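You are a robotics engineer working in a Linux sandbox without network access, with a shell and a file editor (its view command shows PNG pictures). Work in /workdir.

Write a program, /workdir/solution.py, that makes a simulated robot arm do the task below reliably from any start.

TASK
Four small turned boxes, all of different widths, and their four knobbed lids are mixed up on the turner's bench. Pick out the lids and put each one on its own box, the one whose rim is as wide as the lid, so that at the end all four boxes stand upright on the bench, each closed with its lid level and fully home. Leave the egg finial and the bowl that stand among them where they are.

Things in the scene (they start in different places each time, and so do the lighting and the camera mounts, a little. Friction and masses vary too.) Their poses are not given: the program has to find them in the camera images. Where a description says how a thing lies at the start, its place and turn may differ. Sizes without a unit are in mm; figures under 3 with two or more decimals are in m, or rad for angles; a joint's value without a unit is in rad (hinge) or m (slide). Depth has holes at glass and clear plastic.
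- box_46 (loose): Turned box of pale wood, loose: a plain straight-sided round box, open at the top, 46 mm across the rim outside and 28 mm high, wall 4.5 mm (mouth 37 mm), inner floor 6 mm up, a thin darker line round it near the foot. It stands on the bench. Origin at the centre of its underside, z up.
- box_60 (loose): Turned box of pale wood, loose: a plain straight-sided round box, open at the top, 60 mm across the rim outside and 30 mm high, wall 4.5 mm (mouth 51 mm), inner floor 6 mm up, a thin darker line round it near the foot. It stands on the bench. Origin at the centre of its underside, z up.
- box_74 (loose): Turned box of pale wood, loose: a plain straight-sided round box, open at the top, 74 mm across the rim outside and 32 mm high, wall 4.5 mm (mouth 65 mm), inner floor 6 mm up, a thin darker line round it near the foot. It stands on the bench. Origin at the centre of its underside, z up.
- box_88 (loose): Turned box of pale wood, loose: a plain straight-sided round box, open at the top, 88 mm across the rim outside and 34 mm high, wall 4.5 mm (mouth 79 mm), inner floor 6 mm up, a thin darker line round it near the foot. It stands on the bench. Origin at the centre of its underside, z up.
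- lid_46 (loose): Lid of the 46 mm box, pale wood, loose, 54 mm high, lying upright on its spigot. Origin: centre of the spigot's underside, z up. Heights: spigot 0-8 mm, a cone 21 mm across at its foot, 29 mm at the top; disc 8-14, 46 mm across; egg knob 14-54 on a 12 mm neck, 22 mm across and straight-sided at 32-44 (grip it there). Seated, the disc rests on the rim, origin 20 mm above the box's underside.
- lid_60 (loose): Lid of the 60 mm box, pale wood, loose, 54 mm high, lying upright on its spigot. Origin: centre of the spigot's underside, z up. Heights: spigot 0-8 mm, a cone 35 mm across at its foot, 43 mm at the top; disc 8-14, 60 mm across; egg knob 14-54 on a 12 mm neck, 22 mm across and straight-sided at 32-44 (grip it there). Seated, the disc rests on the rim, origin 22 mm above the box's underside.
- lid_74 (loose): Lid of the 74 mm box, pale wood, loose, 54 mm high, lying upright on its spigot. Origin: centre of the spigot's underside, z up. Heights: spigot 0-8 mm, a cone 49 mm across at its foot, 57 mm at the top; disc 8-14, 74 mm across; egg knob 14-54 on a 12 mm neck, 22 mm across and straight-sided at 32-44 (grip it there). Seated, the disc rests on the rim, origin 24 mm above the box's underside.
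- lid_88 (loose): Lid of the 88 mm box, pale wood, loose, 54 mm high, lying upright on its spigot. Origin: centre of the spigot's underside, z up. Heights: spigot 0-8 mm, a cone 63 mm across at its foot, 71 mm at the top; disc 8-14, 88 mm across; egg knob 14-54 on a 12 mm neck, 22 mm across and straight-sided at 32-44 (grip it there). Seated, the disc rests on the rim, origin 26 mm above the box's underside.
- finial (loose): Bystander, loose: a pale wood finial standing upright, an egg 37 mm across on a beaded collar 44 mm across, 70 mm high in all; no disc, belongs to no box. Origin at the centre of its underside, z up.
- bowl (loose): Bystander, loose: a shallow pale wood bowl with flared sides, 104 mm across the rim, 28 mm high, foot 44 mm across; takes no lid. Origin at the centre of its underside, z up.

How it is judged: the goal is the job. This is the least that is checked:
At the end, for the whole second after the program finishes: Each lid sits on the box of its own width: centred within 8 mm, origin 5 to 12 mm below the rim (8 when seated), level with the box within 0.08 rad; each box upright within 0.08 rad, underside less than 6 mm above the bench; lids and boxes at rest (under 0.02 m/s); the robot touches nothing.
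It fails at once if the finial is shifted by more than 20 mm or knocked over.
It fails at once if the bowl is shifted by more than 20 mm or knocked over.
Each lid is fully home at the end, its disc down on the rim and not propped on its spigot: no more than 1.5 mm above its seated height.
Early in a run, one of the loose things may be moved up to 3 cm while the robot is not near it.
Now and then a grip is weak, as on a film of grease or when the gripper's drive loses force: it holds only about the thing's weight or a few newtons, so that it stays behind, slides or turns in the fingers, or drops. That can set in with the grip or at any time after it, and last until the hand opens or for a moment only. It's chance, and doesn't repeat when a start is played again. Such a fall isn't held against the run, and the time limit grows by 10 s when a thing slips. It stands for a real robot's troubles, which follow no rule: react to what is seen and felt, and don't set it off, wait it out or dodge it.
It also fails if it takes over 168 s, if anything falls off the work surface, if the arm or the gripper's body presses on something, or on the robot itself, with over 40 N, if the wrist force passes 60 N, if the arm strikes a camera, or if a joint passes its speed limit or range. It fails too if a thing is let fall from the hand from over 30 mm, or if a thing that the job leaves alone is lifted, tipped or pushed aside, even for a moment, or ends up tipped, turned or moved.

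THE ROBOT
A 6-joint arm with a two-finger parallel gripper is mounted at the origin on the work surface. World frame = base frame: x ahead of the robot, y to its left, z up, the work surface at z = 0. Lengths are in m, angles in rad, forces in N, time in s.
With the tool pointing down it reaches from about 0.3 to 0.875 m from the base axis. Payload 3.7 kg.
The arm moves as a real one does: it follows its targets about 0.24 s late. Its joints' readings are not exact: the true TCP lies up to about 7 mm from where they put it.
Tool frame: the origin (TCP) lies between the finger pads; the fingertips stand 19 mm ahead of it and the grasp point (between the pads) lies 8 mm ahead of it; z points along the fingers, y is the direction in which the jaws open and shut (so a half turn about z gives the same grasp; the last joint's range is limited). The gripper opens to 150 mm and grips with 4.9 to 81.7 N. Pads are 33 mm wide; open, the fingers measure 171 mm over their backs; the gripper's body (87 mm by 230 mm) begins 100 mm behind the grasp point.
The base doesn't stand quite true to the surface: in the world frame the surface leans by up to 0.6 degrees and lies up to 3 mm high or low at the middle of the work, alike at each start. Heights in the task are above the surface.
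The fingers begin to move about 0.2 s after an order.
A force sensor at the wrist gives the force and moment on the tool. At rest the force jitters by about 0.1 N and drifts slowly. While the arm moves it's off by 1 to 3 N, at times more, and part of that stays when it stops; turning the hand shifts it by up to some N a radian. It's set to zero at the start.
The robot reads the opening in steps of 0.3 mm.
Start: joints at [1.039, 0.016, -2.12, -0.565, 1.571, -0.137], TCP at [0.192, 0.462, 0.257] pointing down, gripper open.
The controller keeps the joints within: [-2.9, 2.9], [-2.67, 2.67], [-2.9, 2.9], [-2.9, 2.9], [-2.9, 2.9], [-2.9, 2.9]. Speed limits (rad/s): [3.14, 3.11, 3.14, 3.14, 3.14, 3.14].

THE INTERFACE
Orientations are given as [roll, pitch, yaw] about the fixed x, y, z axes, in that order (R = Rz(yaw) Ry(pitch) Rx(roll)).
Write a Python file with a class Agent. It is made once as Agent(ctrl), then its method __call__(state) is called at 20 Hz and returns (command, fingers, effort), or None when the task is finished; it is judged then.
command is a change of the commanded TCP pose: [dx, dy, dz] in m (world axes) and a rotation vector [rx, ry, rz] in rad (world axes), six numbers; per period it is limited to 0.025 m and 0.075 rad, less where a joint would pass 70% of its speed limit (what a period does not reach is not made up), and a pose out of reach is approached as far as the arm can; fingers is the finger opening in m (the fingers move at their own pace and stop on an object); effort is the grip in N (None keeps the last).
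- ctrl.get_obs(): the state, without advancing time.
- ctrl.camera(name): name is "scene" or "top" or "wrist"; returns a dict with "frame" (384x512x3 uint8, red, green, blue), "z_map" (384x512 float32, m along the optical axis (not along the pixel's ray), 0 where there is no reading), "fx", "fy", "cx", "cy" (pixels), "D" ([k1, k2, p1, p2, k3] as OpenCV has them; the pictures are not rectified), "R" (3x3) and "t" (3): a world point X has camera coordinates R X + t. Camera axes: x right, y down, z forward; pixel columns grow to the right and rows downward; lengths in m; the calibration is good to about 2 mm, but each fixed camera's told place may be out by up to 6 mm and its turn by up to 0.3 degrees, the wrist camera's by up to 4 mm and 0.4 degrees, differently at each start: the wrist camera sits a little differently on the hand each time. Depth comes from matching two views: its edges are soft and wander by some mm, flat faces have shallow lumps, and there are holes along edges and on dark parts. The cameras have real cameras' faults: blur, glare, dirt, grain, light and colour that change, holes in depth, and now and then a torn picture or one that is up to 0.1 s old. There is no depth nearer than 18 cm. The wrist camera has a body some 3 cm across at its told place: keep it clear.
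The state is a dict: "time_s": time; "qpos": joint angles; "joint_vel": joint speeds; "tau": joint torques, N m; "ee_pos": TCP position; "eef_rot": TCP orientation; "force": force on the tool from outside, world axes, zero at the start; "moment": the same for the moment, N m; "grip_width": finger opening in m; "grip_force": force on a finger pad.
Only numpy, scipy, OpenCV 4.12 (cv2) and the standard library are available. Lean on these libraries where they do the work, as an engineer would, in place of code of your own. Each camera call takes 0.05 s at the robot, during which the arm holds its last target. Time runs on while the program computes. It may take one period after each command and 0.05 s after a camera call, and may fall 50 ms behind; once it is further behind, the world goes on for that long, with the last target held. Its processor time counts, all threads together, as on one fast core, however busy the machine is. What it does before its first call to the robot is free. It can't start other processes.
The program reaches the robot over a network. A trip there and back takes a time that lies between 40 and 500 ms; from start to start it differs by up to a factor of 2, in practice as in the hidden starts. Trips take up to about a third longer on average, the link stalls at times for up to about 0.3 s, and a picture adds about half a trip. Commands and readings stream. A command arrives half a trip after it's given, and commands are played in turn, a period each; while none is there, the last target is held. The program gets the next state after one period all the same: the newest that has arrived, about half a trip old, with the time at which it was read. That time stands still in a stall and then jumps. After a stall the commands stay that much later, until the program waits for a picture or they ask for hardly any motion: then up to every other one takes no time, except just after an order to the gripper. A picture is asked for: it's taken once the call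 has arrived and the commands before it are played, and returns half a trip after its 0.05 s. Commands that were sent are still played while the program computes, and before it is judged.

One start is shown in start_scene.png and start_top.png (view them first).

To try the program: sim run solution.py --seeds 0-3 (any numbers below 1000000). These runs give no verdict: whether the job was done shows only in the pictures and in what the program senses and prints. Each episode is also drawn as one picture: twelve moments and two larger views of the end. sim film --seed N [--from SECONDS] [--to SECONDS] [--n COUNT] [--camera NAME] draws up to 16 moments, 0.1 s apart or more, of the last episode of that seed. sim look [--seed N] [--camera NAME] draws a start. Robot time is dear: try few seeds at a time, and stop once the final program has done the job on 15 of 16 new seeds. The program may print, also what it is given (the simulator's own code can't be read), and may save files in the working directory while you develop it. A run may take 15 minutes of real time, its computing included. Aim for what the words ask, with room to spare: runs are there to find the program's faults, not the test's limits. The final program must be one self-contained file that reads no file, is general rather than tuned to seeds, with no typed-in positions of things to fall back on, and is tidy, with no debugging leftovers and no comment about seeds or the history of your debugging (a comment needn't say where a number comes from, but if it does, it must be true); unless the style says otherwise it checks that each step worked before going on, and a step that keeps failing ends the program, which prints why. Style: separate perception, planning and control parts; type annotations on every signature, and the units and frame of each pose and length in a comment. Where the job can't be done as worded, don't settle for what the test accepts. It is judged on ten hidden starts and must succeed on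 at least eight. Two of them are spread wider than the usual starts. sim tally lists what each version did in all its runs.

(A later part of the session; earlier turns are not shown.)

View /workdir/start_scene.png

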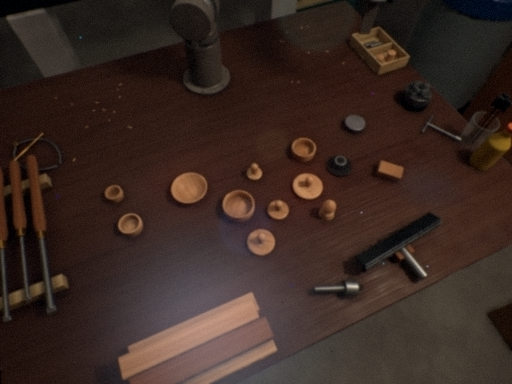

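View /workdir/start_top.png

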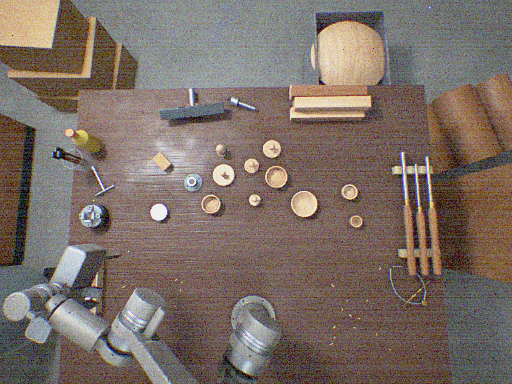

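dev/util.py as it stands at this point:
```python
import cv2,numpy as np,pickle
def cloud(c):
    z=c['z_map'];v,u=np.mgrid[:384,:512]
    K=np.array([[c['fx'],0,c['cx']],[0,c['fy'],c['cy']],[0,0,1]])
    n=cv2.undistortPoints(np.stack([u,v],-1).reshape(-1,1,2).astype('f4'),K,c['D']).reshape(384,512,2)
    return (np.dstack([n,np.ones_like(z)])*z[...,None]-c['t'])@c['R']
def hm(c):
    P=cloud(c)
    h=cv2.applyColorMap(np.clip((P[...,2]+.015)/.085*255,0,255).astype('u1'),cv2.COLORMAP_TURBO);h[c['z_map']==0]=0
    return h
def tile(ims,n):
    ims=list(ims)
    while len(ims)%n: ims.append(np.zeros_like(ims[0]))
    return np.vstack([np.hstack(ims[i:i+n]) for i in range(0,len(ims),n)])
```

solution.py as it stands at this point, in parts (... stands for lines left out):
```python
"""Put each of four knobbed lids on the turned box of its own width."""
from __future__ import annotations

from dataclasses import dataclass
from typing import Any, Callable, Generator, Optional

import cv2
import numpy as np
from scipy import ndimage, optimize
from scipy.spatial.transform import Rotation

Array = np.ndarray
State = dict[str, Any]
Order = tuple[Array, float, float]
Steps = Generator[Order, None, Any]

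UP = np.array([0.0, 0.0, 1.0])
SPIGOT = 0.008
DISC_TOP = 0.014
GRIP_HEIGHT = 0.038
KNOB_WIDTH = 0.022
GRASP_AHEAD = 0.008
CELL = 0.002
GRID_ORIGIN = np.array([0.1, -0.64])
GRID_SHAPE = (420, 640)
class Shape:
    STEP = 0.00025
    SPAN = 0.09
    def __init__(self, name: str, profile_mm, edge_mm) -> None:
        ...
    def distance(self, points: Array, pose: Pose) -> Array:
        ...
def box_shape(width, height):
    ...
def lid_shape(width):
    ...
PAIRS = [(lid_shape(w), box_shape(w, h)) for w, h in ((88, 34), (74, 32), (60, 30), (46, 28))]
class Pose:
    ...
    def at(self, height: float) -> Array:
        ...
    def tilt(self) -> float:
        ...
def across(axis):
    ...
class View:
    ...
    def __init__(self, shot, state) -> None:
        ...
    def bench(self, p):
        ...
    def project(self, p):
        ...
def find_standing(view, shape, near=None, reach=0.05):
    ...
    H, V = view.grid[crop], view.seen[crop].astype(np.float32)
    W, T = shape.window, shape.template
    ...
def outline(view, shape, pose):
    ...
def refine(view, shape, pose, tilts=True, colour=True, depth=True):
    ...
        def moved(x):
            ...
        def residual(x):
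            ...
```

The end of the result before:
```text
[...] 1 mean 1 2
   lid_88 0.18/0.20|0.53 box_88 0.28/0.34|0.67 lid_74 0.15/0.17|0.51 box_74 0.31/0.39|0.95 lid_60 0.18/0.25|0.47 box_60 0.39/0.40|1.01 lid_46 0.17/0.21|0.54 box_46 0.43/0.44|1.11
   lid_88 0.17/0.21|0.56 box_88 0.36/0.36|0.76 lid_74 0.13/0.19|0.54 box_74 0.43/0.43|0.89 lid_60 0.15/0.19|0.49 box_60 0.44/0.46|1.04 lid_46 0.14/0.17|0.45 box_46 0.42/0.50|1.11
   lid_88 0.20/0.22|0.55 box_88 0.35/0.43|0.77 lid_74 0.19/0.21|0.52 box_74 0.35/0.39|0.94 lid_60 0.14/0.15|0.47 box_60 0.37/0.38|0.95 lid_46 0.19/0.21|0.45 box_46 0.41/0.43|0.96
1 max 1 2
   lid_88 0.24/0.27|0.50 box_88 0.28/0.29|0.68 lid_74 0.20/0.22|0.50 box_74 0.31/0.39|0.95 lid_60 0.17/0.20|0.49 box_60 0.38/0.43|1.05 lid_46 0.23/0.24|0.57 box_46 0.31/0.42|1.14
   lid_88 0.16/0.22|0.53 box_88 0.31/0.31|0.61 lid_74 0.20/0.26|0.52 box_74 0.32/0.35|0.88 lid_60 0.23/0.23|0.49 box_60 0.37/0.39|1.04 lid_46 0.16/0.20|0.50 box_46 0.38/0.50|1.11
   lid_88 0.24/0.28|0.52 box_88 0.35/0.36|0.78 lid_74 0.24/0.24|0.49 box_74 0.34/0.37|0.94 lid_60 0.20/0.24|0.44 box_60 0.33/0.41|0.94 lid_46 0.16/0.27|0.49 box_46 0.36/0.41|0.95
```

```bash
cd /workdir; cat > solution.py <<'E'
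"""Put each of four knobbed lids on the turned box of its own width.

The wrist camera maps the bench and tells the pieces apart by their shape in depth. Each lid is
then looked at from above, gripped by its knob, measured in the hand in the same picture as its
box, lowered until it is felt to touch, let go, and checked in a further picture.

Lengths are in m, angles in rad, forces in N and times in s unless a name or comment says otherwise.
"World" is the base frame as the joint readings give it. "Tool" has its origin at the TCP, z along
the fingers and y across the jaws. A "height" is measured from the bench.
"""
from __future__ import annotations

from dataclasses import dataclass
from typing import Any, Callable, Generator, Optional

import cv2
import numpy as np
from scipy import ndimage, optimize, sparse
from scipy.spatial.transform import Rotation

Array = np.ndarray
State = dict[str, Any]
Order = tuple[Array, float, float]  # TCP step (m and rad, world), finger opening (m), grip (N)
Steps = Generator[Order, None, Any]

UP = np.array([0.0, 0.0, 1.0])


class StepFailed(Exception):
    """A step did not work; it may be tried again."""


# ================================ The pieces ================================

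SPIGOT_HEIGHT = 0.008  # m above a lid's origin
KNOB_GRIP_HEIGHT = 0.038  # m above a lid's origin, middle of the knob's straight part
KNOB_WIDTH = 0.022  # m
CELL = 0.002  # m, pitch of all height maps


@dataclass(frozen=True)
class Pose:
    """Where a turned piece is, in the world unless said otherwise."""

    origin: Array  # m, centre of its underside
    axis: Array  # unit vector from its underside to its top

    def at(self, along: float) -> Array:
        """The point `along` m up the axis."""
        return self.origin + along * self.axis

    @property
    def tilt(self) -> float:
        """Angle (rad) of the axis from the vertical."""
        return float(np.arccos(np.clip(self.axis[2], -1.0, 1.0)))


class Shape:
    """A turned piece: its distance field, and its height map as the depth camera shows it."""

    STEP = 0.00025  # m, pitch of the cross-section raster
    SPAN = 0.09  # m, half its side

    def __init__(self, name: str, profile_mm: list[tuple[float, float]], edge_mm: tuple[float, float],
                 swell: float, max_misfit: float) -> None:
        """`profile_mm` and `edge_mm` (the outline seen from above) are (radius, height) in its own frame.

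        `swell` (m) is how much the depth camera thickens its walls on either side.
        """
        self.name, self.max_misfit = name, max_misfit
        self.radius, self.edge_height = edge_mm[0] / 1e3, edge_mm[1] / 1e3
        self.profile = np.array(profile_mm) / 1e3
        ticks = np.arange(-self.SPAN, self.SPAN, self.STEP)
        section = np.vstack([self.profile, self.profile[::-1] * [-1, 1]])
        solid = np.zeros((len(ticks), len(ticks)), np.uint8)
        cv2.fillPoly(solid, [np.round((section[:, ::-1] + self.SPAN) / self.STEP).astype(np.int32)], 1)
        outside, inside = (cv2.distanceTransform(side, cv2.DIST_L2, 0) for side in (1 - solid, solid))
        self.field = ndimage.gaussian_filter(self.STEP * (outside - inside + 0.5), 1.0)

        top = ndimage.maximum_filter1d((solid * ticks).max(axis=1), 1 + round(2 * swell / self.STEP))
        top = ndimage.gaussian_filter1d(top, 0.0027 / self.STEP)
        reach = self.radius + 0.006
        half = int(reach / CELL)
        radii = CELL * np.hypot(*np.mgrid[-half:half + 1, -half:half + 1])
        self.window = (radii <= reach).astype(np.float32)
        self.template = np.interp(radii, ticks, top).astype(np.float32)

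    def distance(self, points: Array, pose: Pose) -> Array:
        """Signed distance (m) of world points from the surface of the piece at `pose`."""
        offsets = points - pose.origin
        along = offsets @ pose.axis
        radial = np.sqrt(np.maximum((offsets * offsets).sum(axis=1) - along * along, 0.0))
        index = (np.array([radial, along]) + self.SPAN) / self.STEP
        return ndimage.map_coordinates(self.field, index, order=1, mode="nearest")


def box_shape(width_mm: int, height_mm: int) -> Shape:
    r = width_mm / 2
    profile = [(0, 0), (r, 0), (r, height_mm), (r - 4.5, height_mm), (r - 4.5, 6), (0, 6)]
    return Shape(f"box_{width_mm}", profile, (r, height_mm), swell=0.0013, max_misfit=0.65)


def lid_shape(width_mm: int) -> Shape:
    r = width_mm / 2
    profile = [(0, 0), (r - 12.5, 0), (r - 8.5, 8), (r, 8), (r, 14), (6, 14), (6, 21), (9.5, 27),
               (11, 32), (11, 44), (9, 49), (5, 52.7), (0, 54)]
    return Shape(f"lid_{width_mm}", profile, (r, 14), swell=0.0, max_misfit=0.34)


def square_to(axis: Array) -> Array:
    """Two unit vectors (rows) square to `axis` and to each other."""
    first = np.cross(axis, np.eye(3)[np.argmin(np.abs(axis))])
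    first /= np.linalg.norm(first)
    return np.array([first, np.cross(axis, first)])


# ================================ Perception ================================

MAP_ORIGIN = np.array([0.0, -0.7])  # m, world x and y of cell (0, 0)
MAP_SIZE = (480, 700)  # cells


def cells_of(points: Array) -> tuple[Array, Array]:
    """Map indices of world points (m), clipped to the map."""
    index = np.round((points[..., :2] - MAP_ORIGIN) / CELL).astype(int)
    index = np.clip(index, 0, np.array(MAP_SIZE) - 1)
    return index[..., 0], index[..., 1]


class View:
    """One wrist picture taken at rest, as world points and as a height map of the bench."""

    def __init__(self, shot: dict[str, Any], tcp: Array, tool: Rotation) -> None:
        """`tcp` (m) and `tool` are the hand's pose in the world when the picture was taken."""
        self.tcp, self.tool = tcp, tool
        self.K = np.array([[shot["fx"], 0, shot["cx"]], [0, shot["fy"], shot["cy"]], [0, 0, 1]])
        self.D, self.R, self.t = (np.asarray(shot[key], float) for key in "DRt")
        self.eye = -self.R.T @ self.t  # m, world
        self.depth = depth = np.asarray(shot["z_map"], np.float32)
        self.brightness = cv2.GaussianBlur(shot["frame"][..., :2].sum(axis=2, dtype=np.float32), (0, 0), 0.7)

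        pixels = np.dstack(np.indices(depth.shape, np.float32)[::-1]).reshape(-1, 1, 2)
        rays = cv2.undistortPoints(pixels, self.K, self.D).reshape(*depth.shape, 2)
        self.points = (np.dstack([rays * depth[..., None], depth]) - self.t) @ self.R  # m, world
        in_tool = (self.points - tcp) @ tool.as_matrix()

        valid = depth > 0
        fingers = valid & (in_tool[..., 2] < 0.025)
        carried = valid & (in_tool[..., 2] < 0.055) & (np.hypot(in_tool[..., 0], in_tool[..., 1]) < 0.06)
        self.finger_points = in_tool[fingers]  # m, tool
        kernel = np.ones((3, 3), np.uint8)
        spread = cv2.dilate(depth, kernel) - cv2.erode(np.where(valid, depth, np.inf), kernel)
        self.smooth = valid & (spread < 0.006) & ~ndimage.binary_dilation(fingers, iterations=3)
        self.scene = valid & ~ndimage.binary_dilation(fingers | carried, iterations=4)

        self.plane = self._fit_bench(self.points[self.scene][::9])
        self.heights, self.seen = self._height_map(self.points[self.scene])

    @staticmethod
    def _fit_bench(points: Array) -> Array:
        """(a, b, c) of the bench z = a x + b y + c in the world."""
        low = points[np.abs(points[:, 2]) < 0.02]
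        if len(low) < 500:
            raise StepFailed("the wrist picture does not show the bench")
        design = np.c_[low[:, :2], np.ones(len(low))]
        plane = np.array([0.0, 0.0, np.median(low[:, 2])])
        for band in (0.005, 0.003, 0.002):
            on = np.abs(low[:, 2] - design @ plane) < band
            plane = np.linalg.lstsq(design[on], low[on, 2], rcond=None)[0]
        return plane

    def _height_map(self, points: Array) -> tuple[Array, Array]:
        """Lightly smoothed height (m) of each cell, and which cells were seen."""
        heights = points[:, 2] - self.bench_z(points)
        on_bench = heights > -0.01
        flat = np.ravel_multi_index(cells_of(points[on_bench]), MAP_SIZE)
        count, total = (np.bincount(flat, weights, np.prod(MAP_SIZE)).reshape(MAP_SIZE).astype(np.float32)
                        for weights in (None, heights[on_bench]))
        cover = cv2.GaussianBlur(np.minimum(count, 1), (0, 0), 1.0)
        mean = cv2.GaussianBlur(total / np.maximum(count, 1), (0, 0), 1.0) / np.maximum(cover, 1e-3)
        seen = cover > 0.4
        return mean * seen, seen

    def bench_z(self, points: Array) -> Array:
        """World z (m) of the bench under world points."""
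        return points[..., :2] @ self.plane[:2] + self.plane[2]

    def project(self, points: Array) -> tuple[Array, Array]:
        """Pixel rows and columns of world points (m)."""
        pixels = cv2.projectPoints(points.reshape(-1, 3), cv2.Rodrigues(self.R)[0], self.t, self.K, self.D)[0]
        pixels = pixels.reshape(*points.shape[:-1], 2)
        return pixels[..., 1], pixels[..., 0]


def jaw_centre(view: View) -> float:
    """Tool y (m) at which the camera sees the middle between the wide-open pads: its sideways error."""
    x, y, z = view.finger_points.T
    pads = [y[(np.abs(x) < 0.013) & (z < 0.014) & (np.abs(y - side) < 0.01)] for side in (-0.075, 0.075)]
    if min(len(pad) for pad in pads) < 20:
        raise StepFailed("the finger pads do not show in depth")
    return float(np.mean([np.median(pad) for pad in pads]))


def find_standing(view: View, shape: Shape, near: Optional[Array] = None) -> Optional[tuple[Pose, float]]:
    """The piece standing on the bench (within 5 cm of the world point `near`), and its misfit.

    The misfit is the rms height error as a share of the template's own spread.
    """
    if near is None:
        rows, columns = np.nonzero(view.seen)
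    else:
        rows, columns = cells_of(near[:2] + np.outer([-1, 1], [1, 1]) * (shape.radius + 0.06))
    crop = np.s_[rows.min():rows.max() + 1, columns.min():columns.max() + 1]
    heights, seen = view.heights[crop], view.seen[crop].astype(np.float32)
    window, template = shape.window, shape.template

    def correlate(image: Array, kernel: Array) -> Array:
        return cv2.filter2D(image, -1, kernel, borderType=cv2.BORDER_CONSTANT)

    count = correlate(seen, window)
    squares = (correlate(heights ** 2, window) - 2 * correlate(heights, window * template)
               + correlate(seen, window * template ** 2))
    misfit = np.sqrt(np.maximum(squares, 0) / np.maximum(count, 1) / template[window > 0].var())
    misfit[count < 0.7 * window.sum()] = np.inf
    best = np.unravel_index(misfit.argmin(), misfit.shape)
    if misfit[best] > shape.max_misfit:
        return None
    xy = MAP_ORIGIN + CELL * (np.array(best) + [rows.min(), columns.min()])
    return Pose(np.r_[xy, view.bench_z(xy)], UP), float(misfit[best])


def outline_rays(view: View, shape: Shape, pose: Pose) -> Array:
    """World rays from the camera through the pale-to-dark edge next to the expected rim or disc edge."""
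    angles = np.linspace(0, 2 * np.pi, 90, endpoint=False)
    spokes = np.c_[np.cos(angles), np.sin(angles)] @ square_to(pose.axis)
    radii = shape.radius + np.linspace(-0.004, 0.004, 33)
    samples = pose.at(shape.edge_height) + radii[None, :, None] * spokes[:, None]
    brightness = ndimage.map_coordinates(view.brightness, view.project(samples), order=1, mode="nearest")
    fall = -ndimage.gaussian_filter1d(brightness, 2, axis=1, order=1, mode="nearest")
    steepest, strength = fall.argmax(axis=1), fall.max(axis=1)
    clear = (steepest > 1) & (steepest < len(radii) - 2) & (strength > 0.4 * np.percentile(strength, 75))
    rays = samples[np.arange(len(angles)), steepest] - view.eye
    return rays[clear & ~behind_fingers(view, rays)]


def behind_fingers(view: View, rays: Array) -> Array:
    """Which world rays from the camera may be blocked by the fingers when these hold a knob."""
    eye, rays = view.tool.inv().apply(view.eye - view.tcp), view.tool.inv().apply(rays)
    x, y, _ = (eye + rays * ((0.019 - eye[2]) / rays[:, 2:])).T  # m, tool, level with the fingertips
    return (x < 0.021) & (np.abs(y) < 0.025 + 0.35 * (0.021 - x))


def fit_pose(residuals: Callable[[Pose], Array], start: Pose, may_tilt: bool) -> Pose:
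    """The pose near `start` with the smallest robust sum of `residuals` (m)."""
    sideways = square_to(start.axis)

    def pose_of(x: Array) -> Pose:
        shift_mm, lean = x[:3] - 1, (x[3:] - 1) * 0.03 * may_tilt
        axis = start.axis + lean @ sideways
        return Pose(start.origin + shift_mm / 1e3, axis / np.linalg.norm(axis))

    fit = optimize.least_squares(lambda x: np.r_[1e3 * residuals(pose_of(x)), 0.05 * (x - 1)], np.ones(5),
                                 loss="soft_l1", f_scale=0.8, diff_step=0.02, max_nfev=15, ftol=1e-4)
    return pose_of(fit.x)


def refine(view: View, shape: Shape, pose: Pose, may_tilt: bool) -> Pose:
    """Sharpen a pose: depth gives the height and tilt, the colour outline the sideways place."""
    points = view.points[view.smooth]
    points = points[np.linalg.norm(points - pose.at(0.02), axis=1) < shape.radius + 0.025]
    points = points[points[:, 2] - view.bench_z(points) > 0.004]
    for band in (0.005, 0.003, 0.002):
        surface = points[np.abs(shape.distance(points, pose)) < band]
        surface = surface[::len(surface) // 400 + 1]
        rays = outline_rays(view, shape, pose)

        def residuals(trial: Pose) -> Array:
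            centre = trial.at(shape.edge_height) - view.eye
            hits = rays * ((centre @ trial.axis) / (rays @ trial.axis))[:, None]
            off_outline = np.linalg.norm(hits - centre, axis=1) - shape.radius
            return np.r_[shape.distance(surface, trial), 2 * off_outline]

        pose = fit_pose(residuals, pose, may_tilt)
    return pose


class Bench:
    """What is known of the bench: a height map with the newest sight of each cell, and the pieces."""

    def __init__(self) -> None:
        self.heights = np.zeros(MAP_SIZE, np.float32)  # m above the bench
        self.poses: dict[Shape, Pose] = {}  # world

    def update(self, view: View) -> None:
        self.heights[view.seen] = view.heights[view.seen]


# ================================= Planning =================================

GRASP_AHEAD = 0.008  # m, tool z of the grasp point
CAMERA_OUT = 0.08  # m, tool x of the wrist camera
TRAVEL_Z = 0.14  # m, world z of the TCP: a carried lid clears a closed box
SURVEY_Z = 0.25  # m, world z of the TCP
REACH = (0.31, 0.84)  # m from the base axis
KNOB_OPENING = 0.042  # m


def pointing_down(yaw: float) -> Rotation:
    return Rotation.from_euler("xyz", [np.pi, 0.0, yaw])


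def lookout(target: Array, tool: Rotation, z: float = TRAVEL_Z) -> Array:
    return np.r_[(target - tool.apply([CAMERA_OUT + 0.008, 0, 0]))[:2], z]


def hand_clearance(obstacles: Array, tcp: Array, tool: Rotation, opening: float) -> float:
    x, y, z = np.abs(tool.inv().apply(obstacles - tcp).T * [[1], [1], [0]]) + np.outer([0, 0, 1], (obstacles - tcp) @ tool.apply(UP))
    fingers = np.maximum([x - 0.0165, np.abs(y - opening / 2 - 0.0055) - 0.0055, z - 0.019], 0)
    body = np.maximum([x - 0.044, y - 0.115, z + 0.092], 0)
    return float(min(np.linalg.norm(part, axis=0).min() for part in (fingers, body)))


def obstacles_round(bench: Bench, shape: Shape, pose: Pose, bench_z: float) -> Array:
    rows, columns = np.mgrid[0:MAP_SIZE[0]:2, 0:MAP_SIZE[1]:2].reshape(2, -1)
    points = np.c_[MAP_ORIGIN + CELL * np.c_[rows, columns], bench.heights[rows, columns] + bench_z]
    away = np.linalg.norm(points[:, :2] - pose.origin[:2], axis=1)
    return points[(away < 0.1) & (away > shape.radius + 0.003)]


def choose_tool(obstacles: Array, knob: Array, now: Rotation) -> Rotation:
    bearing = np.arctan2(knob[1], knob[0])
    best, best_score = None, -np.inf
    for yaw in bearing + np.linspace(-2.0, 2.0, 25):
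        tool = pointing_down(yaw)
        if not REACH[0] < np.linalg.norm(lookout(knob, tool)[:2]) < REACH[1]:
            continue
        room = hand_clearance(obstacles, knob + GRASP_AHEAD * UP, tool, KNOB_OPENING)
        score = min(room, 0.015) - 0.002 * (tool * now.inv()).magnitude()
        if score > best_score:
            best, best_score = tool, score
    if best is None:
        raise StepFailed("out of reach")
    return best


# ================================= Control ==================================

PERIOD = 0.05  # s


class Arm:
    """Streams smooth TCP motions and watches the grip and the wrist force."""

    def __init__(self, ctrl: Any) -> None:
        self.ctrl = ctrl
        self.state: State = ctrl.get_obs()
        self.tcp, self.tool = self.measured()  # commanded pose, world
        self.opening = 0.15  # m
        self.effort = 15.0  # N
        self.held_width: Optional[float] = None  # m

    def measured(self) -> tuple[Array, Rotation]:
        return np.array(self.state["ee_pos"], float), Rotation.from_euler("xyz", self.state["eef_rot"])

    def step(self, tcp: Array, tool: Rotation) -> Steps:
        change = np.r_[tcp - self.tcp, (tool * self.tool.inv()).as_rotvec()]
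        self.tcp, self.tool = tcp, tool
        yield change, self.opening, self.effort
        if self.held_width is not None and self.state["grip_width"] < self.held_width - 0.003:
            self.held_width = None
            raise StepFailed("the lid slipped out of the fingers")

    def wait(self, seconds: float) -> Steps:
        for _ in range(round(seconds / PERIOD)):
            yield from self.step(self.tcp, self.tool)

    def move(self, route: Array, tool: Optional[Rotation] = None, speed: float = 0.4) -> Steps:
        route = np.vstack([self.tcp, route])
        along = np.r_[0, np.cumsum(np.linalg.norm(np.diff(route, axis=0), axis=1))]
        start = self.tool
        turn = ((start if tool is None else tool) * start.inv()).as_rotvec()
        seconds = max(1.5 * along[-1] / speed, 1.5 * np.linalg.norm(turn) / 1.3, np.sqrt(6 * along[-1] / 1.0), 0.2)
        for u in np.linspace(0, 1, int(seconds / PERIOD) + 2)[1:]:
            share = u * u * (3 - 2 * u)
            tcp = np.array([np.interp(share * along[-1], along, coordinate) for coordinate in route.T])
            yield from self.step(tcp, Rotation.from_rotvec(share * turn) * start)

    def settle(self) -> Steps:
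        for tick in range(40):
            yield from self.wait(PERIOD)
            there = np.linalg.norm(self.measured()[0] - self.tcp) < (0.002 if tick < 25 else 1.0)
            if there and np.abs(self.state["joint_vel"]).max() < 0.02:
                return

    def look(self) -> Steps:
        yield from self.settle()
        shot = self.ctrl.camera("wrist")
        self.state = self.ctrl.get_obs()
        self.tcp = self.measured()[0]
        return View(shot, *self.measured())

    def grip(self, width: float) -> Steps:
        self.opening = 0.0
        for _ in range(60):
            yield from self.wait(PERIOD)
            if self.state["grip_force"] > 0.6 * self.effort or self.state["grip_width"] < 0.5 * width:
                break
        yield from self.wait(0.15)
        if abs(self.state["grip_width"] - width) > 0.004:
            raise StepFailed("missed")
        self.held_width = self.state["grip_width"]

    def open(self, width: float) -> Steps:
        self.held_width, self.opening = None, width
        for _ in range(60):
            yield from self.wait(PERIOD)
            if abs(self.state["grip_width"] - width) < 0.003:
                return

    def feel(self, goal: Array, speed: float, limit: float) -> Steps:
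        start, rest = self.tcp, np.array(self.state["force"])
        n = int(np.linalg.norm(goal - start) / speed / PERIOD) + 1
        for i in range(1, n + 14):
            yield from self.step(start + (goal - start) * min(i / n, 1), self.tool)
            if np.linalg.norm(self.state["force"] - rest) > limit:
                return True
        return False


# ================================= The job ==================================

class Agent:
    def __init__(self, ctrl: Any) -> None:
        self.pairs = [(lid_shape(w), box_shape(w, h)) for w, h in ((88, 34), (74, 32), (60, 30), (46, 28))]
        self.bench = Bench()
        self.arm = Arm(ctrl)
        self.steps = self.run()

    def __call__(self, state: State) -> Optional[Order]:
        self.arm.state = state
        return next(self.steps, None)

    def say(self, text: str) -> None:
        print(f"{self.arm.state['time_s']:6.1f} s  {text}")

    def look(self) -> Steps:
        view = yield from self.arm.look()
        self.bench.update(view)
        return view

    def survey(self) -> Steps:
        best, centres = {}, []
        tool = pointing_down(np.pi / 2)
        for y in np.linspace(0.36, -0.36, 5):
            yield from self.arm.move(lookout(np.array([0.52, y, 0]), tool, SURVEY_Z), tool)
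            view = yield from self.look()
            centres.append(jaw_centre(view))
            for shape in sum(self.pairs, ()):
                found = find_standing(view, shape)
                if found and found[1] < best.get(shape, np.inf):
                    self.bench.poses[shape], best[shape] = found
        self.jaw_y = float(np.median(centres))
        self.say(f"jaw {np.round(np.array(centres)*1e3,1)} " + " ".join(f"{s.name} {m:.2f}" for s, m in best.items()))

    def run(self) -> Steps:
        arm, bench = self.arm, self.bench
        yield from self.survey()
        for lid, box in self.pairs:
          try:
            arm.opening = KNOB_OPENING
            pose = bench.poses[lid]
            tool = choose_tool(obstacles_round(bench, lid, pose, pose.origin[2]), pose.at(KNOB_GRIP_HEIGHT), arm.tool)
            yield from arm.move(lookout(pose.origin, tool), tool)
            view = yield from self.look()
            pose, m = find_standing(view, lid, pose.origin)
            pose = refine(view, lid, pose, False)
            hold = np.array([0, self.jaw_y, GRASP_AHEAD])
            tcp = pose.at(KNOB_GRIP_HEIGHT) - tool.apply(hold)
            self.say(f"{lid.name} {m:.2f} {pose.origin}")
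            yield from arm.move(np.r_[tcp[:2], TRAVEL_Z])
            yield from arm.move(tcp, speed=0.15)
            yield from arm.settle()
            yield from arm.grip(KNOB_WIDTH)
            self.say(f"gripped {arm.held_width}")
            yield from arm.move(np.r_[tcp[:2], TRAVEL_Z], speed=0.2)
            target = bench.poses[box]
            tool = choose_tool(obstacles_round(bench, box, target, target.origin[2]), target.at(box.edge_height + 0.03), arm.tool)
            yield from arm.move(lookout(target.origin, tool), tool, 0.3)
            view = yield from self.look()
            target, m = find_standing(view, box, target.origin)
            target = refine(view, box, target, False)
            nominal = hold + [0, 0, KNOB_GRIP_HEIGHT]
            held = refine(view, lid, Pose(view.tcp + view.tool.apply(nominal), view.tool.apply(-UP)), True)
            in_hand = view.tool.inv().apply(held.origin - view.tcp)
            self.say(f"{box.name} {m:.2f} {target.origin} held {np.round((in_hand - nominal) * 1e3, 1)} axis {np.round(view.tool.inv().apply(held.axis), 3)}")
            tcp = target.at(box.edge_height - SPIGOT_HEIGHT) - tool.apply(nominal)
            yield from arm.move(np.r_[tcp[:2], TRAVEL_Z])
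            yield from arm.move(tcp + 0.012 * UP, speed=0.15)
            yield from arm.settle()
            touched = yield from arm.feel(tcp - 0.003 * UP, 0.01, 3.0)
            self.say(f"touched {touched} at {np.round((arm.measured()[0] - tcp) * 1e3, 1)} cmd {np.round((arm.tcp - tcp) * 1e3, 1)}")
            yield from arm.wait(0.5)
            yield from arm.open(KNOB_OPENING)
            yield from arm.move(np.r_[tcp[:2], TRAVEL_Z], speed=0.2)
            yield from arm.move(lookout(target.origin, tool))
            view = yield from self.look()
            seat = Pose(target.at(box.edge_height - SPIGOT_HEIGHT), UP)
            got = refine(view, lid, seat, True)
            self.say(f"seated off {np.round((got.origin - seat.origin) * 1e3, 1)} tilt {got.tilt:.3f}")
          except StepFailed as why:
            self.say(str(why))
            yield from arm.open(KNOB_OPENING)
            yield from arm.move(np.r_[arm.tcp[:2], SURVEY_Z])
            yield from self.look()
E
cat > dev/mk.py <<'E'
"""Builds dev/rec.py: the solution plus recording (and an optional test hook)."""
import sys
src=open('/workdir/solution.py').read()
src+='''

import pickle as _pk
_Base=Agent
class _Ctrl:
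    def __init__(s,c): s.c=c; s.pics=[]
    def get_obs(s): return s.c.get_obs()
    def camera(s,n):
        p=s.c.camera(n); s.pics.append((n,p,s.c.get_obs())); return p
class Agent(_Base):
    def __init__(s,c):
        s._c=_Ctrl(c); s._log=[]; super().__init__(s._c)
    def __call__(s,st):
        try: o=super().__call__(st)
        except Exception:
            import traceback; print(traceback.format_exc()); o=None
        s._log.append((st,s.arm.tcp.copy(),s.arm.opening))
        if o is None: _pk.dump((s._log,s._c.pics),open('/workdir/data/last.pkl','wb'))
        return o
'''
if len(sys.argv)>1: src+=open(sys.argv[1]).read()
open('/workdir/dev/rec.py','w').write(src)
E
cat > dev/go.sh <<'E'
cd /workdir; python3 dev/mk.py $HOOK
for s in "$@"; do rm -f data/last.pkl; sim run dev/rec.py --seeds $s; mv data/last.pkl data/r$s.pkl; done
E
bash dev/go.sh 1
```

```text
seed 1: ran (78.84 s, 1.86 s of it while the program computed)
  peaks (forces smoothed over 0.04 s; joint_speed as a share of its limit): {'wrist_N': 23.83, 'joint_speed': 0.32}
  printed:
      10.9 s  jaw [-3.7 -3.5 -3.5 -3.4 -3.4] box_88 0.34 lid_74 0.17 lid_60 0.17 lid_46 0.14 box_74 0.31 box_46 0.39 lid_88 0.18 box_60 0.40
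      12.9 s  lid_88 0.19 [ 5.18922390e-01 -3.15917463e-01  4.30020001e-04]
      16.0 s  gripped 0.021158
      20.2 s  box_88 0.41 [ 0.42299485  0.27745676 -0.00056985] held [-0.5 -0.2  0.1] axis [-0.001  0.003 -1.   ]
      24.0 s  touched True at [ 0.4  0.5 -0.3] cmd [ 0.  0. -3.]
      27.3 s  seated off [0.6 1.2 0.1] tilt 0.009
      29.4 s  lid_74 0.17 [ 0.59962773  0.17462122 -0.00124562]
      32.5 s  gripped 0.021158
      35.7 s  box_74 0.33 [ 5.01647537e-01 -2.87249424e-02  1.97791062e-04] held [ 0.1 -0.3  0.2] axis [ 0.008  0.001 -1.   ]
      39.7 s  touched True at [ 0.3 -0.4 -0.2] cmd [ 0.  0. -3.]
      43.1 s  seated off [ 1.2 -0.6 -0.2] tilt 0.006
      45.7 s  lid_60 0.14 [ 0.3082263   0.35581522 -0.00041692]
      48.9 s  gripped 0.021158
      54.4 s  box_60 0.39 [ 0.33391002 -0.31453308  0.00147062] held [-0.4 -0.3 -0.4] axis [ 0.04  -0.003 -0.999]
      58.2 s  touched True at [ 0.3 -0.8 -0.2] cmd [ 0.  0. -3.]
      61.7 s  seated off [ 0.7 -1.8 -0.1] tilt 0.007
      64.2 s  lid_46 0.15 [ 5.02052230e-01  7.13064905e-02 -4.10716871e-04]
      67.3 s  gripped 0.021158
      70.2 s  box_46 0.35 [ 0.63393877 -0.0591432  -0.00071724] held [-1.8  0.4 -0.8] axis [ 0.078 -0.04  -0.996]
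      74.0 s  touched True at [ 0.4 -0.3 -0.2] cmd [ 0.  0. -3.]
      77.4 s  seated off [ 0.3 -0.5 -0.4] tilt 0.011
seed 1 drawn, picture: /workdir/pics/film_5_1.png
1 run
```

View /workdir/pics/film_5_1.png

```bash
cd /workdir/dev; python3 -c "
from util import *
np.set_printoptions(precision=2,suppress=True,linewidth=200)
log,pics=pickle.load(open('../data/r1.pkl','rb'))
for st,p,o in log:
  if 14.6<st['time_s']<16.3 or 22.6<st['time_s']<25.4: print('%.2f'%st['time_s'],st['ee_pos']*1e3,p*1e3,st['force'],'%.4f %.1f'%(st['grip_width'],st['grip_force']))
r=[]
for i in (6,9,12,15):
  c=pics[i][1];f=np.clip(c['frame'][...,::-1]*3.,0,255).astype('u1')
  r+=[cv2.resize(a[40:320,140:420],None,fx=1.8,fy=1.8) for a in (f,cv2.applyColorMap(np.clip((.34-c['z_map'])/.16*255,0,255).astype('u1')*(c['z_map']>0),cv2.COLORMAP_TURBO))]
cv2.imwrite('../pics/a.png',tile(r,4))
"
```

View /workdir/pics/a.png

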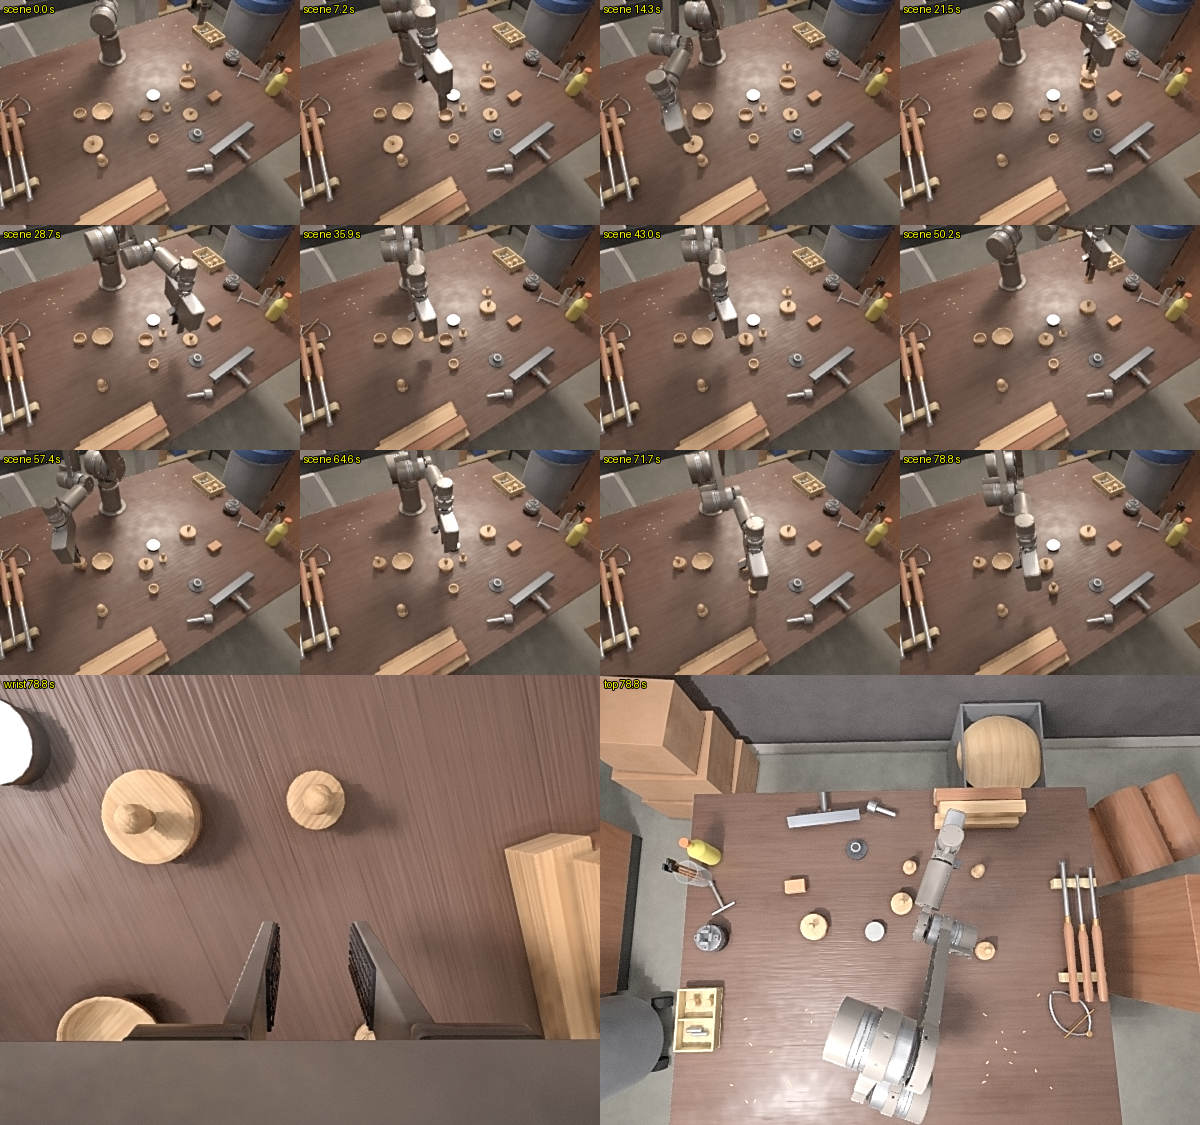

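```text
14.62 [ 522.36 -316.67   87.47] [ 522.36 -316.32   46.43] [0.59 1.16 0.07] 0.0420 0.0
14.67 [ 522.27 -316.6    80.63] [ 522.36 -316.32   46.43] [0.97 0.28 0.2 ] 0.0420 0.0
14.71 [ 522.19 -316.52   75.12] [ 522.36 -316.32   46.43] [ 0.23  0.9  -0.08] 0.0420 0.0
14.74 [ 522.12 -316.46   70.91] [ 522.36 -316.32   46.43] [ 0.23 -0.19  0.35] 0.0420 0.0
14.81 [ 521.95 -316.33   63.22] [ 522.36 -316.32   46.43] [ 0.51  0.22 -0.8 ] 0.0420 0.0
14.85 [ 521.86 -316.24   59.09] [ 522.36 -316.32   46.43] [0.41 0.49 0.82] 0.0420 0.0
14.92 [ 521.79 -316.12   53.89] [ 522.36 -316.32   46.43] [ 0.4   0.55 -0.52] 0.0420 0.0
14.96 [ 521.83 -316.07   51.63] [ 522.36 -316.32   46.43] [ 0.01 -0.21 -0.8 ] 0.0420 0.0
15.01 [ 521.96 -316.08   49.82] [ 522.36 -316.32   46.43] [ 0.41 -0.27  0.11] 0.0420 0.0
15.07 [ 522.17 -316.16   48.62] [ 522.36 -316.32   46.43] [0.4  0.38 0.18] 0.0420 0.0
15.12 [ 522.36 -316.25   48.1 ] [ 522.36 -316.32   46.43] [ 0.11  0.27 -0.1 ] 0.0420 0.0
15.14 [ 522.43 -316.28   47.92] [ 522.36 -316.32   46.43] [0.38 0.08 0.12] 0.0420 0.0
15.22 [ 522.57 -316.32   47.53] [ 522.36 -316.32   46.43] [ 0.13  0.32 -0.23] 0.0420 0.0
15.27 [ 522.59 -316.32   47.31] [ 522.36 -316.32   46.43] [0.22 0.55 0.09] 0.0420 0.0
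15.31 [ 522.59 -316.31   47.15] [ 522.36 -316.32   46.43] [ 0.35  0.42 -0.22] 0.0420 0.0
15.37 [ 522.56 -316.28   46.94] [ 522.36 -316.32   46.43] [ 0.51 -0.02  0.07] 0.0420 0.0
15.42 [ 522.53 -316.24   46.78] [ 522.36 -316.32   46.43] [0.57 0.14 0.17] 0.0420 0.0
15.47 [ 522.49 -316.21   46.63] [ 522.36 -316.32   46.43] [0.42 0.18 0.04] 0.0420 0.0
15.50 [ 522.47 -316.21   46.56] [ 522.36 -316.32   46.43] [ 0.48  0.23 -0.11] 0.0420 0.0
15.53 [ 522.46 -316.19   46.5 ] [ 522.36 -316.32   46.43] [ 0.35  0.37 -0.08] 0.0420 0.0
15.61 [ 522.42 -316.16   46.38] [ 522.36 -316.32   46.43] [ 0.41  0.33 -0.05] 0.0420 0.0
15.67 [ 522.4  -316.14   46.31] [ 522.36 -316.32   46.43] [ 0.26  0.26 -0.17] 0.0390 0.0
15.71 [ 522.39 -316.13   46.27] [ 522.36 -316.32   46.43] [ 0.11  0.38 -0.13] 0.0337 0.0
15.74 [ 522.38 -316.13   46.25] [ 522.36 -316.32   46.43] [ 0.34  0.45 -0.07] 0.0283 0.0
15.78 [ 522.41 -316.15   46.26] [ 522.36 -316.32   46.43] [0.68 2.03 1.18] 0.0215 9.1
15.83 [ 522.38 -316.14   46.23] [ 522.36 -316.32   46.43] [0.36 0.39 0.46] 0.0212 15.0
15.88 [ 522.38 -316.15   46.24] [ 522.36 -316.32   46.43] [0.24 0.35 0.45] 0.0212 15.0
15.96 [ 522.37 -316.14   46.23] [ 522.36 -316.32   47.62] [0.15 0.34 0.51] 0.0212 15.0
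16.01 [ 522.38 -316.14   46.24] [ 522.36 -316.32   50.98] [0.29 0.28 0.43] 0.0212 15.0
16.06 [ 522.38 -316.14   46.24] [ 522.36 -316.32   56.16] [0.43 0.29 0.26] 0.0212 15.0
16.12 [ 522.38 -316.15   46.24] [ 522.36 -316.32   62.84] [0.28 0.41 0.32] 0.0212 15.0
16.16 [ 522.37 -316.14   46.23] [ 522.36 -316.32   70.69] [0.33 0.37 0.28] 0.0212 15.0
16.21 [ 522.37 -316.14   46.22] [ 522.36 -316.32   79.37] [0.27 0.22 0.32] 0.0212 15.0
16.27 [ 522.37 -316.13   46.23] [ 522.36 -316.32   88.54] [0.25 0.35 0.34] 0.0212 15.0
22.62 [426.48 277.21  83.38] [426.41 276.9   79.56] [ 0.51  0.31 -0.65] 0.0212 15.0
22.66 [426.46 277.2   83.11] [426.41 276.9   79.08] [ 0.41  0.07 -0.61] 0.0212 15.0
22.72 [426.43 277.19  82.65] [426.41 276.9   78.59] [ 0.26 -0.05 -0.79] 0.0212 15.0
22.76 [426.39 277.17  82.27] [426.41 276.9   78.11] [ 0.35  0.17 -0.54] 0.0212 15.0
22.82 [426.36 277.16  81.72] [426.41 276.9   77.62] [ 0.48  0.27 -0.69] 0.0212 15.0
22.87 [426.35 277.15  81.25] [426.41 276.9   77.14] [ 0.55  0.23 -0.83] 0.0212 15.0
22.91 [426.33 277.14  80.84] [426.41 276.9   76.66] [ 0.64  0.43 -0.79] 0.0212 15.0
22.96 [426.33 277.14  80.36] [426.41 276.9   76.17] [ 0.46  0.55 -0.5 ] 0.0212 15.0
23.02 [426.33 277.14  79.81] [426.41 276.9   75.69] [ 0.52  0.55 -0.88] 0.0212 15.0
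23.07 [426.33 277.14  79.34] [426.41 276.9   75.2 ] [ 0.44  0.61 -1.04] 0.0212 15.0
23.11 [426.33 277.15  78.94] [426.41 276.9   74.72] [ 0.13  0.63 -1.25] 0.0212 15.0
23.17 [426.34 277.14  78.39] [426.41 276.9   74.24] [ 0.67  0.13 -0.87] 0.0212 15.0
23.22 [426.33 277.15  77.91] [426.41 276.9   73.75] [ 0.78  0.23 -0.84] 0.0212 15.0
23.25 [426.34 277.14  77.6 ] [426.41 276.9   73.27] [ 0.25  0.25 -0.81] 0.0212 15.0
23.27 [426.33 277.15  77.35] [426.41 276.9   72.78] [ 0.21  0.41 -0.84] 0.0212 15.0
23.37 [426.34 277.14  76.47] [426.41 276.9   72.3 ] [ 0.22  0.07 -0.82] 0.0212 15.0
23.40 [426.35 277.15  76.16] [426.41 276.9   71.82] [ 0.29  0.11 -0.81] 0.0212 15.0
23.46 [426.34 277.15  75.6 ] [426.41 276.9   71.33] [ 0.23  0.41 -0.84] 0.0212 15.0
23.51 [426.35 277.15  75.12] [426.41 276.9   70.85] [ 0.58  0.22 -0.99] 0.0212 15.0
23.56 [426.34 277.15  74.63] [426.41 276.9   70.37] [ 0.11  0.46 -0.98] 0.0212 15.0
23.62 [426.33 277.15  74.06] [426.41 276.9   69.88] [ 0.42  0.17 -0.71] 0.0212 15.0
23.67 [426.34 277.15  73.59] [426.41 276.9   69.4 ] [ 0.02  0.17 -0.7 ] 0.0212 15.0
23.72 [426.35 277.15  73.1 ] [426.41 276.9   68.91] [ 0.09  0.05 -1.11] 0.0212 15.0
23.76 [426.35 277.16  72.71] [426.41 276.9   68.43] [ 0.37  0.35 -0.73] 0.0212 15.0
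23.81 [426.35 277.15  72.22] [426.41 276.9   68.43] [ 0.44 -0.1  -0.89] 0.0212 15.0
23.85 [426.34 277.15  71.81] [426.41 276.9   68.43] [ 0.39  0.09 -0.83] 0.0212 15.0
23.92 [426.42 277.19  71.24] [426.41 276.9   68.43] [ 0.39 -0.33  1.21] 0.0212 15.0
23.97 [426.79 277.37  71.16] [426.41 276.9   68.43] [-0.95  0.07  6.88] 0.0212 15.0
24.01 [427.11 277.52  71.14] [426.41 276.9   68.43] [-1.92 -0.36  9.62] 0.0212 15.0
24.06 [427.46 277.69  71.11] [426.41 276.9   68.43] [-2.64 -0.87 12.02] 0.0212 15.0
24.10 [427.72 277.81  71.09] [426.41 276.9   68.43] [-3.33 -1.41 14.34] 0.0212 15.0
24.17 [428.02 277.96  71.06] [426.41 276.9   68.43] [-3.64 -1.31 16.3 ] 0.0212 15.0
24.22 [428.18 278.03  71.05] [426.41 276.9   68.43] [-3.9  -1.33 17.26] 0.0212 15.0
24.27 [428.28 278.08  71.04] [426.41 276.9   68.43] [-3.81 -1.73 17.71] 0.0212 15.0
24.31 [428.35 278.11  71.04] [426.41 276.9   68.43] [-3.76 -1.75 17.91] 0.0212 15.0
24.36 [428.4  278.13  71.04] [426.41 276.9   68.43] [-3.87 -1.82 17.98] 0.0212 15.0
24.42 [428.44 278.16  71.04] [426.41 276.9   68.43] [-3.97 -1.6  18.17] 0.0212 15.0
24.46 [428.46 278.16  71.03] [426.41 276.9   68.43] [-4.07 -1.69 18.34] 0.0212 15.0
24.52 [428.48 278.18  71.03] [426.41 276.9   68.43] [-4.1  -1.53 18.3 ] 0.0212 15.0
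24.56 [428.49 278.18  71.03] [426.41 276.9   68.43] [-4.45 -1.83 18.72] 0.0212 15.0
24.58 [428.48 278.17  71.03] [426.41 276.9   68.43] [-4.35 -1.83 18.71] 0.0212 15.0
24.66 [428.48 278.17  71.03] [426.41 276.9   68.43] [-4.57 -2.03 18.75] 0.0212 15.0
24.68 [428.48 278.17  71.02] [426.41 276.9   68.43] [-4.57 -1.95 18.79] 0.0212 15.0
24.76 [428.49 278.17  71.03] [426.41 276.9   68.43] [-4.72 -1.99 19.  ] 0.0212 15.0
24.82 [428.49 278.18  71.03] [426.41 276.9   68.43] [-4.76 -1.99 19.07] 0.0212 15.0
24.87 [428.06 277.98  70.49] [426.41 276.9   68.43] [0.52 1.16 0.73] 0.0241 0.0
24.92 [427.36 277.63  69.61] [426.41 276.9   68.43] [ 0.32  0.4  -0.17] 0.0310 0.0
24.95 [426.99 277.46  69.14] [426.41 276.9   68.43] [ 0.48  0.45 -0.33] 0.0361 0.0
25.02 [426.59 277.27  68.61] [426.41 276.9   69.47] [ 0.48 -0.03 -0.07] 0.0405 0.0
25.07 [426.5  277.23  68.48] [426.41 276.9   72.39] [0.54 0.15 0.05] 0.0414 0.0
25.12 [426.44 277.2   68.42] [426.41 276.9   76.88] [0.5  0.21 0.14] 0.0417 0.0
25.17 [426.4  277.19  68.39] [426.41 276.9   82.62] [0.45 0.28 0.15] 0.0420 0.0
25.20 [426.37 277.17  68.35] [426.41 276.9   89.3 ] [0.53 0.29 0.02] 0.0420 0.0
25.23 [426.36 277.16  68.35] [426.41 276.9   96.6 ] [0.32 0.23 0.08] 0.0420 0.0
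25.27 [426.28 277.13  68.28] [426.41 276.9  104.22] [0.57 0.33 0.34] 0.0420 0.0
25.37 [425.5  276.75  67.98] [426.41 276.9  111.83] [ 0.49  0.39 -0.19] 0.0420 0.0
```

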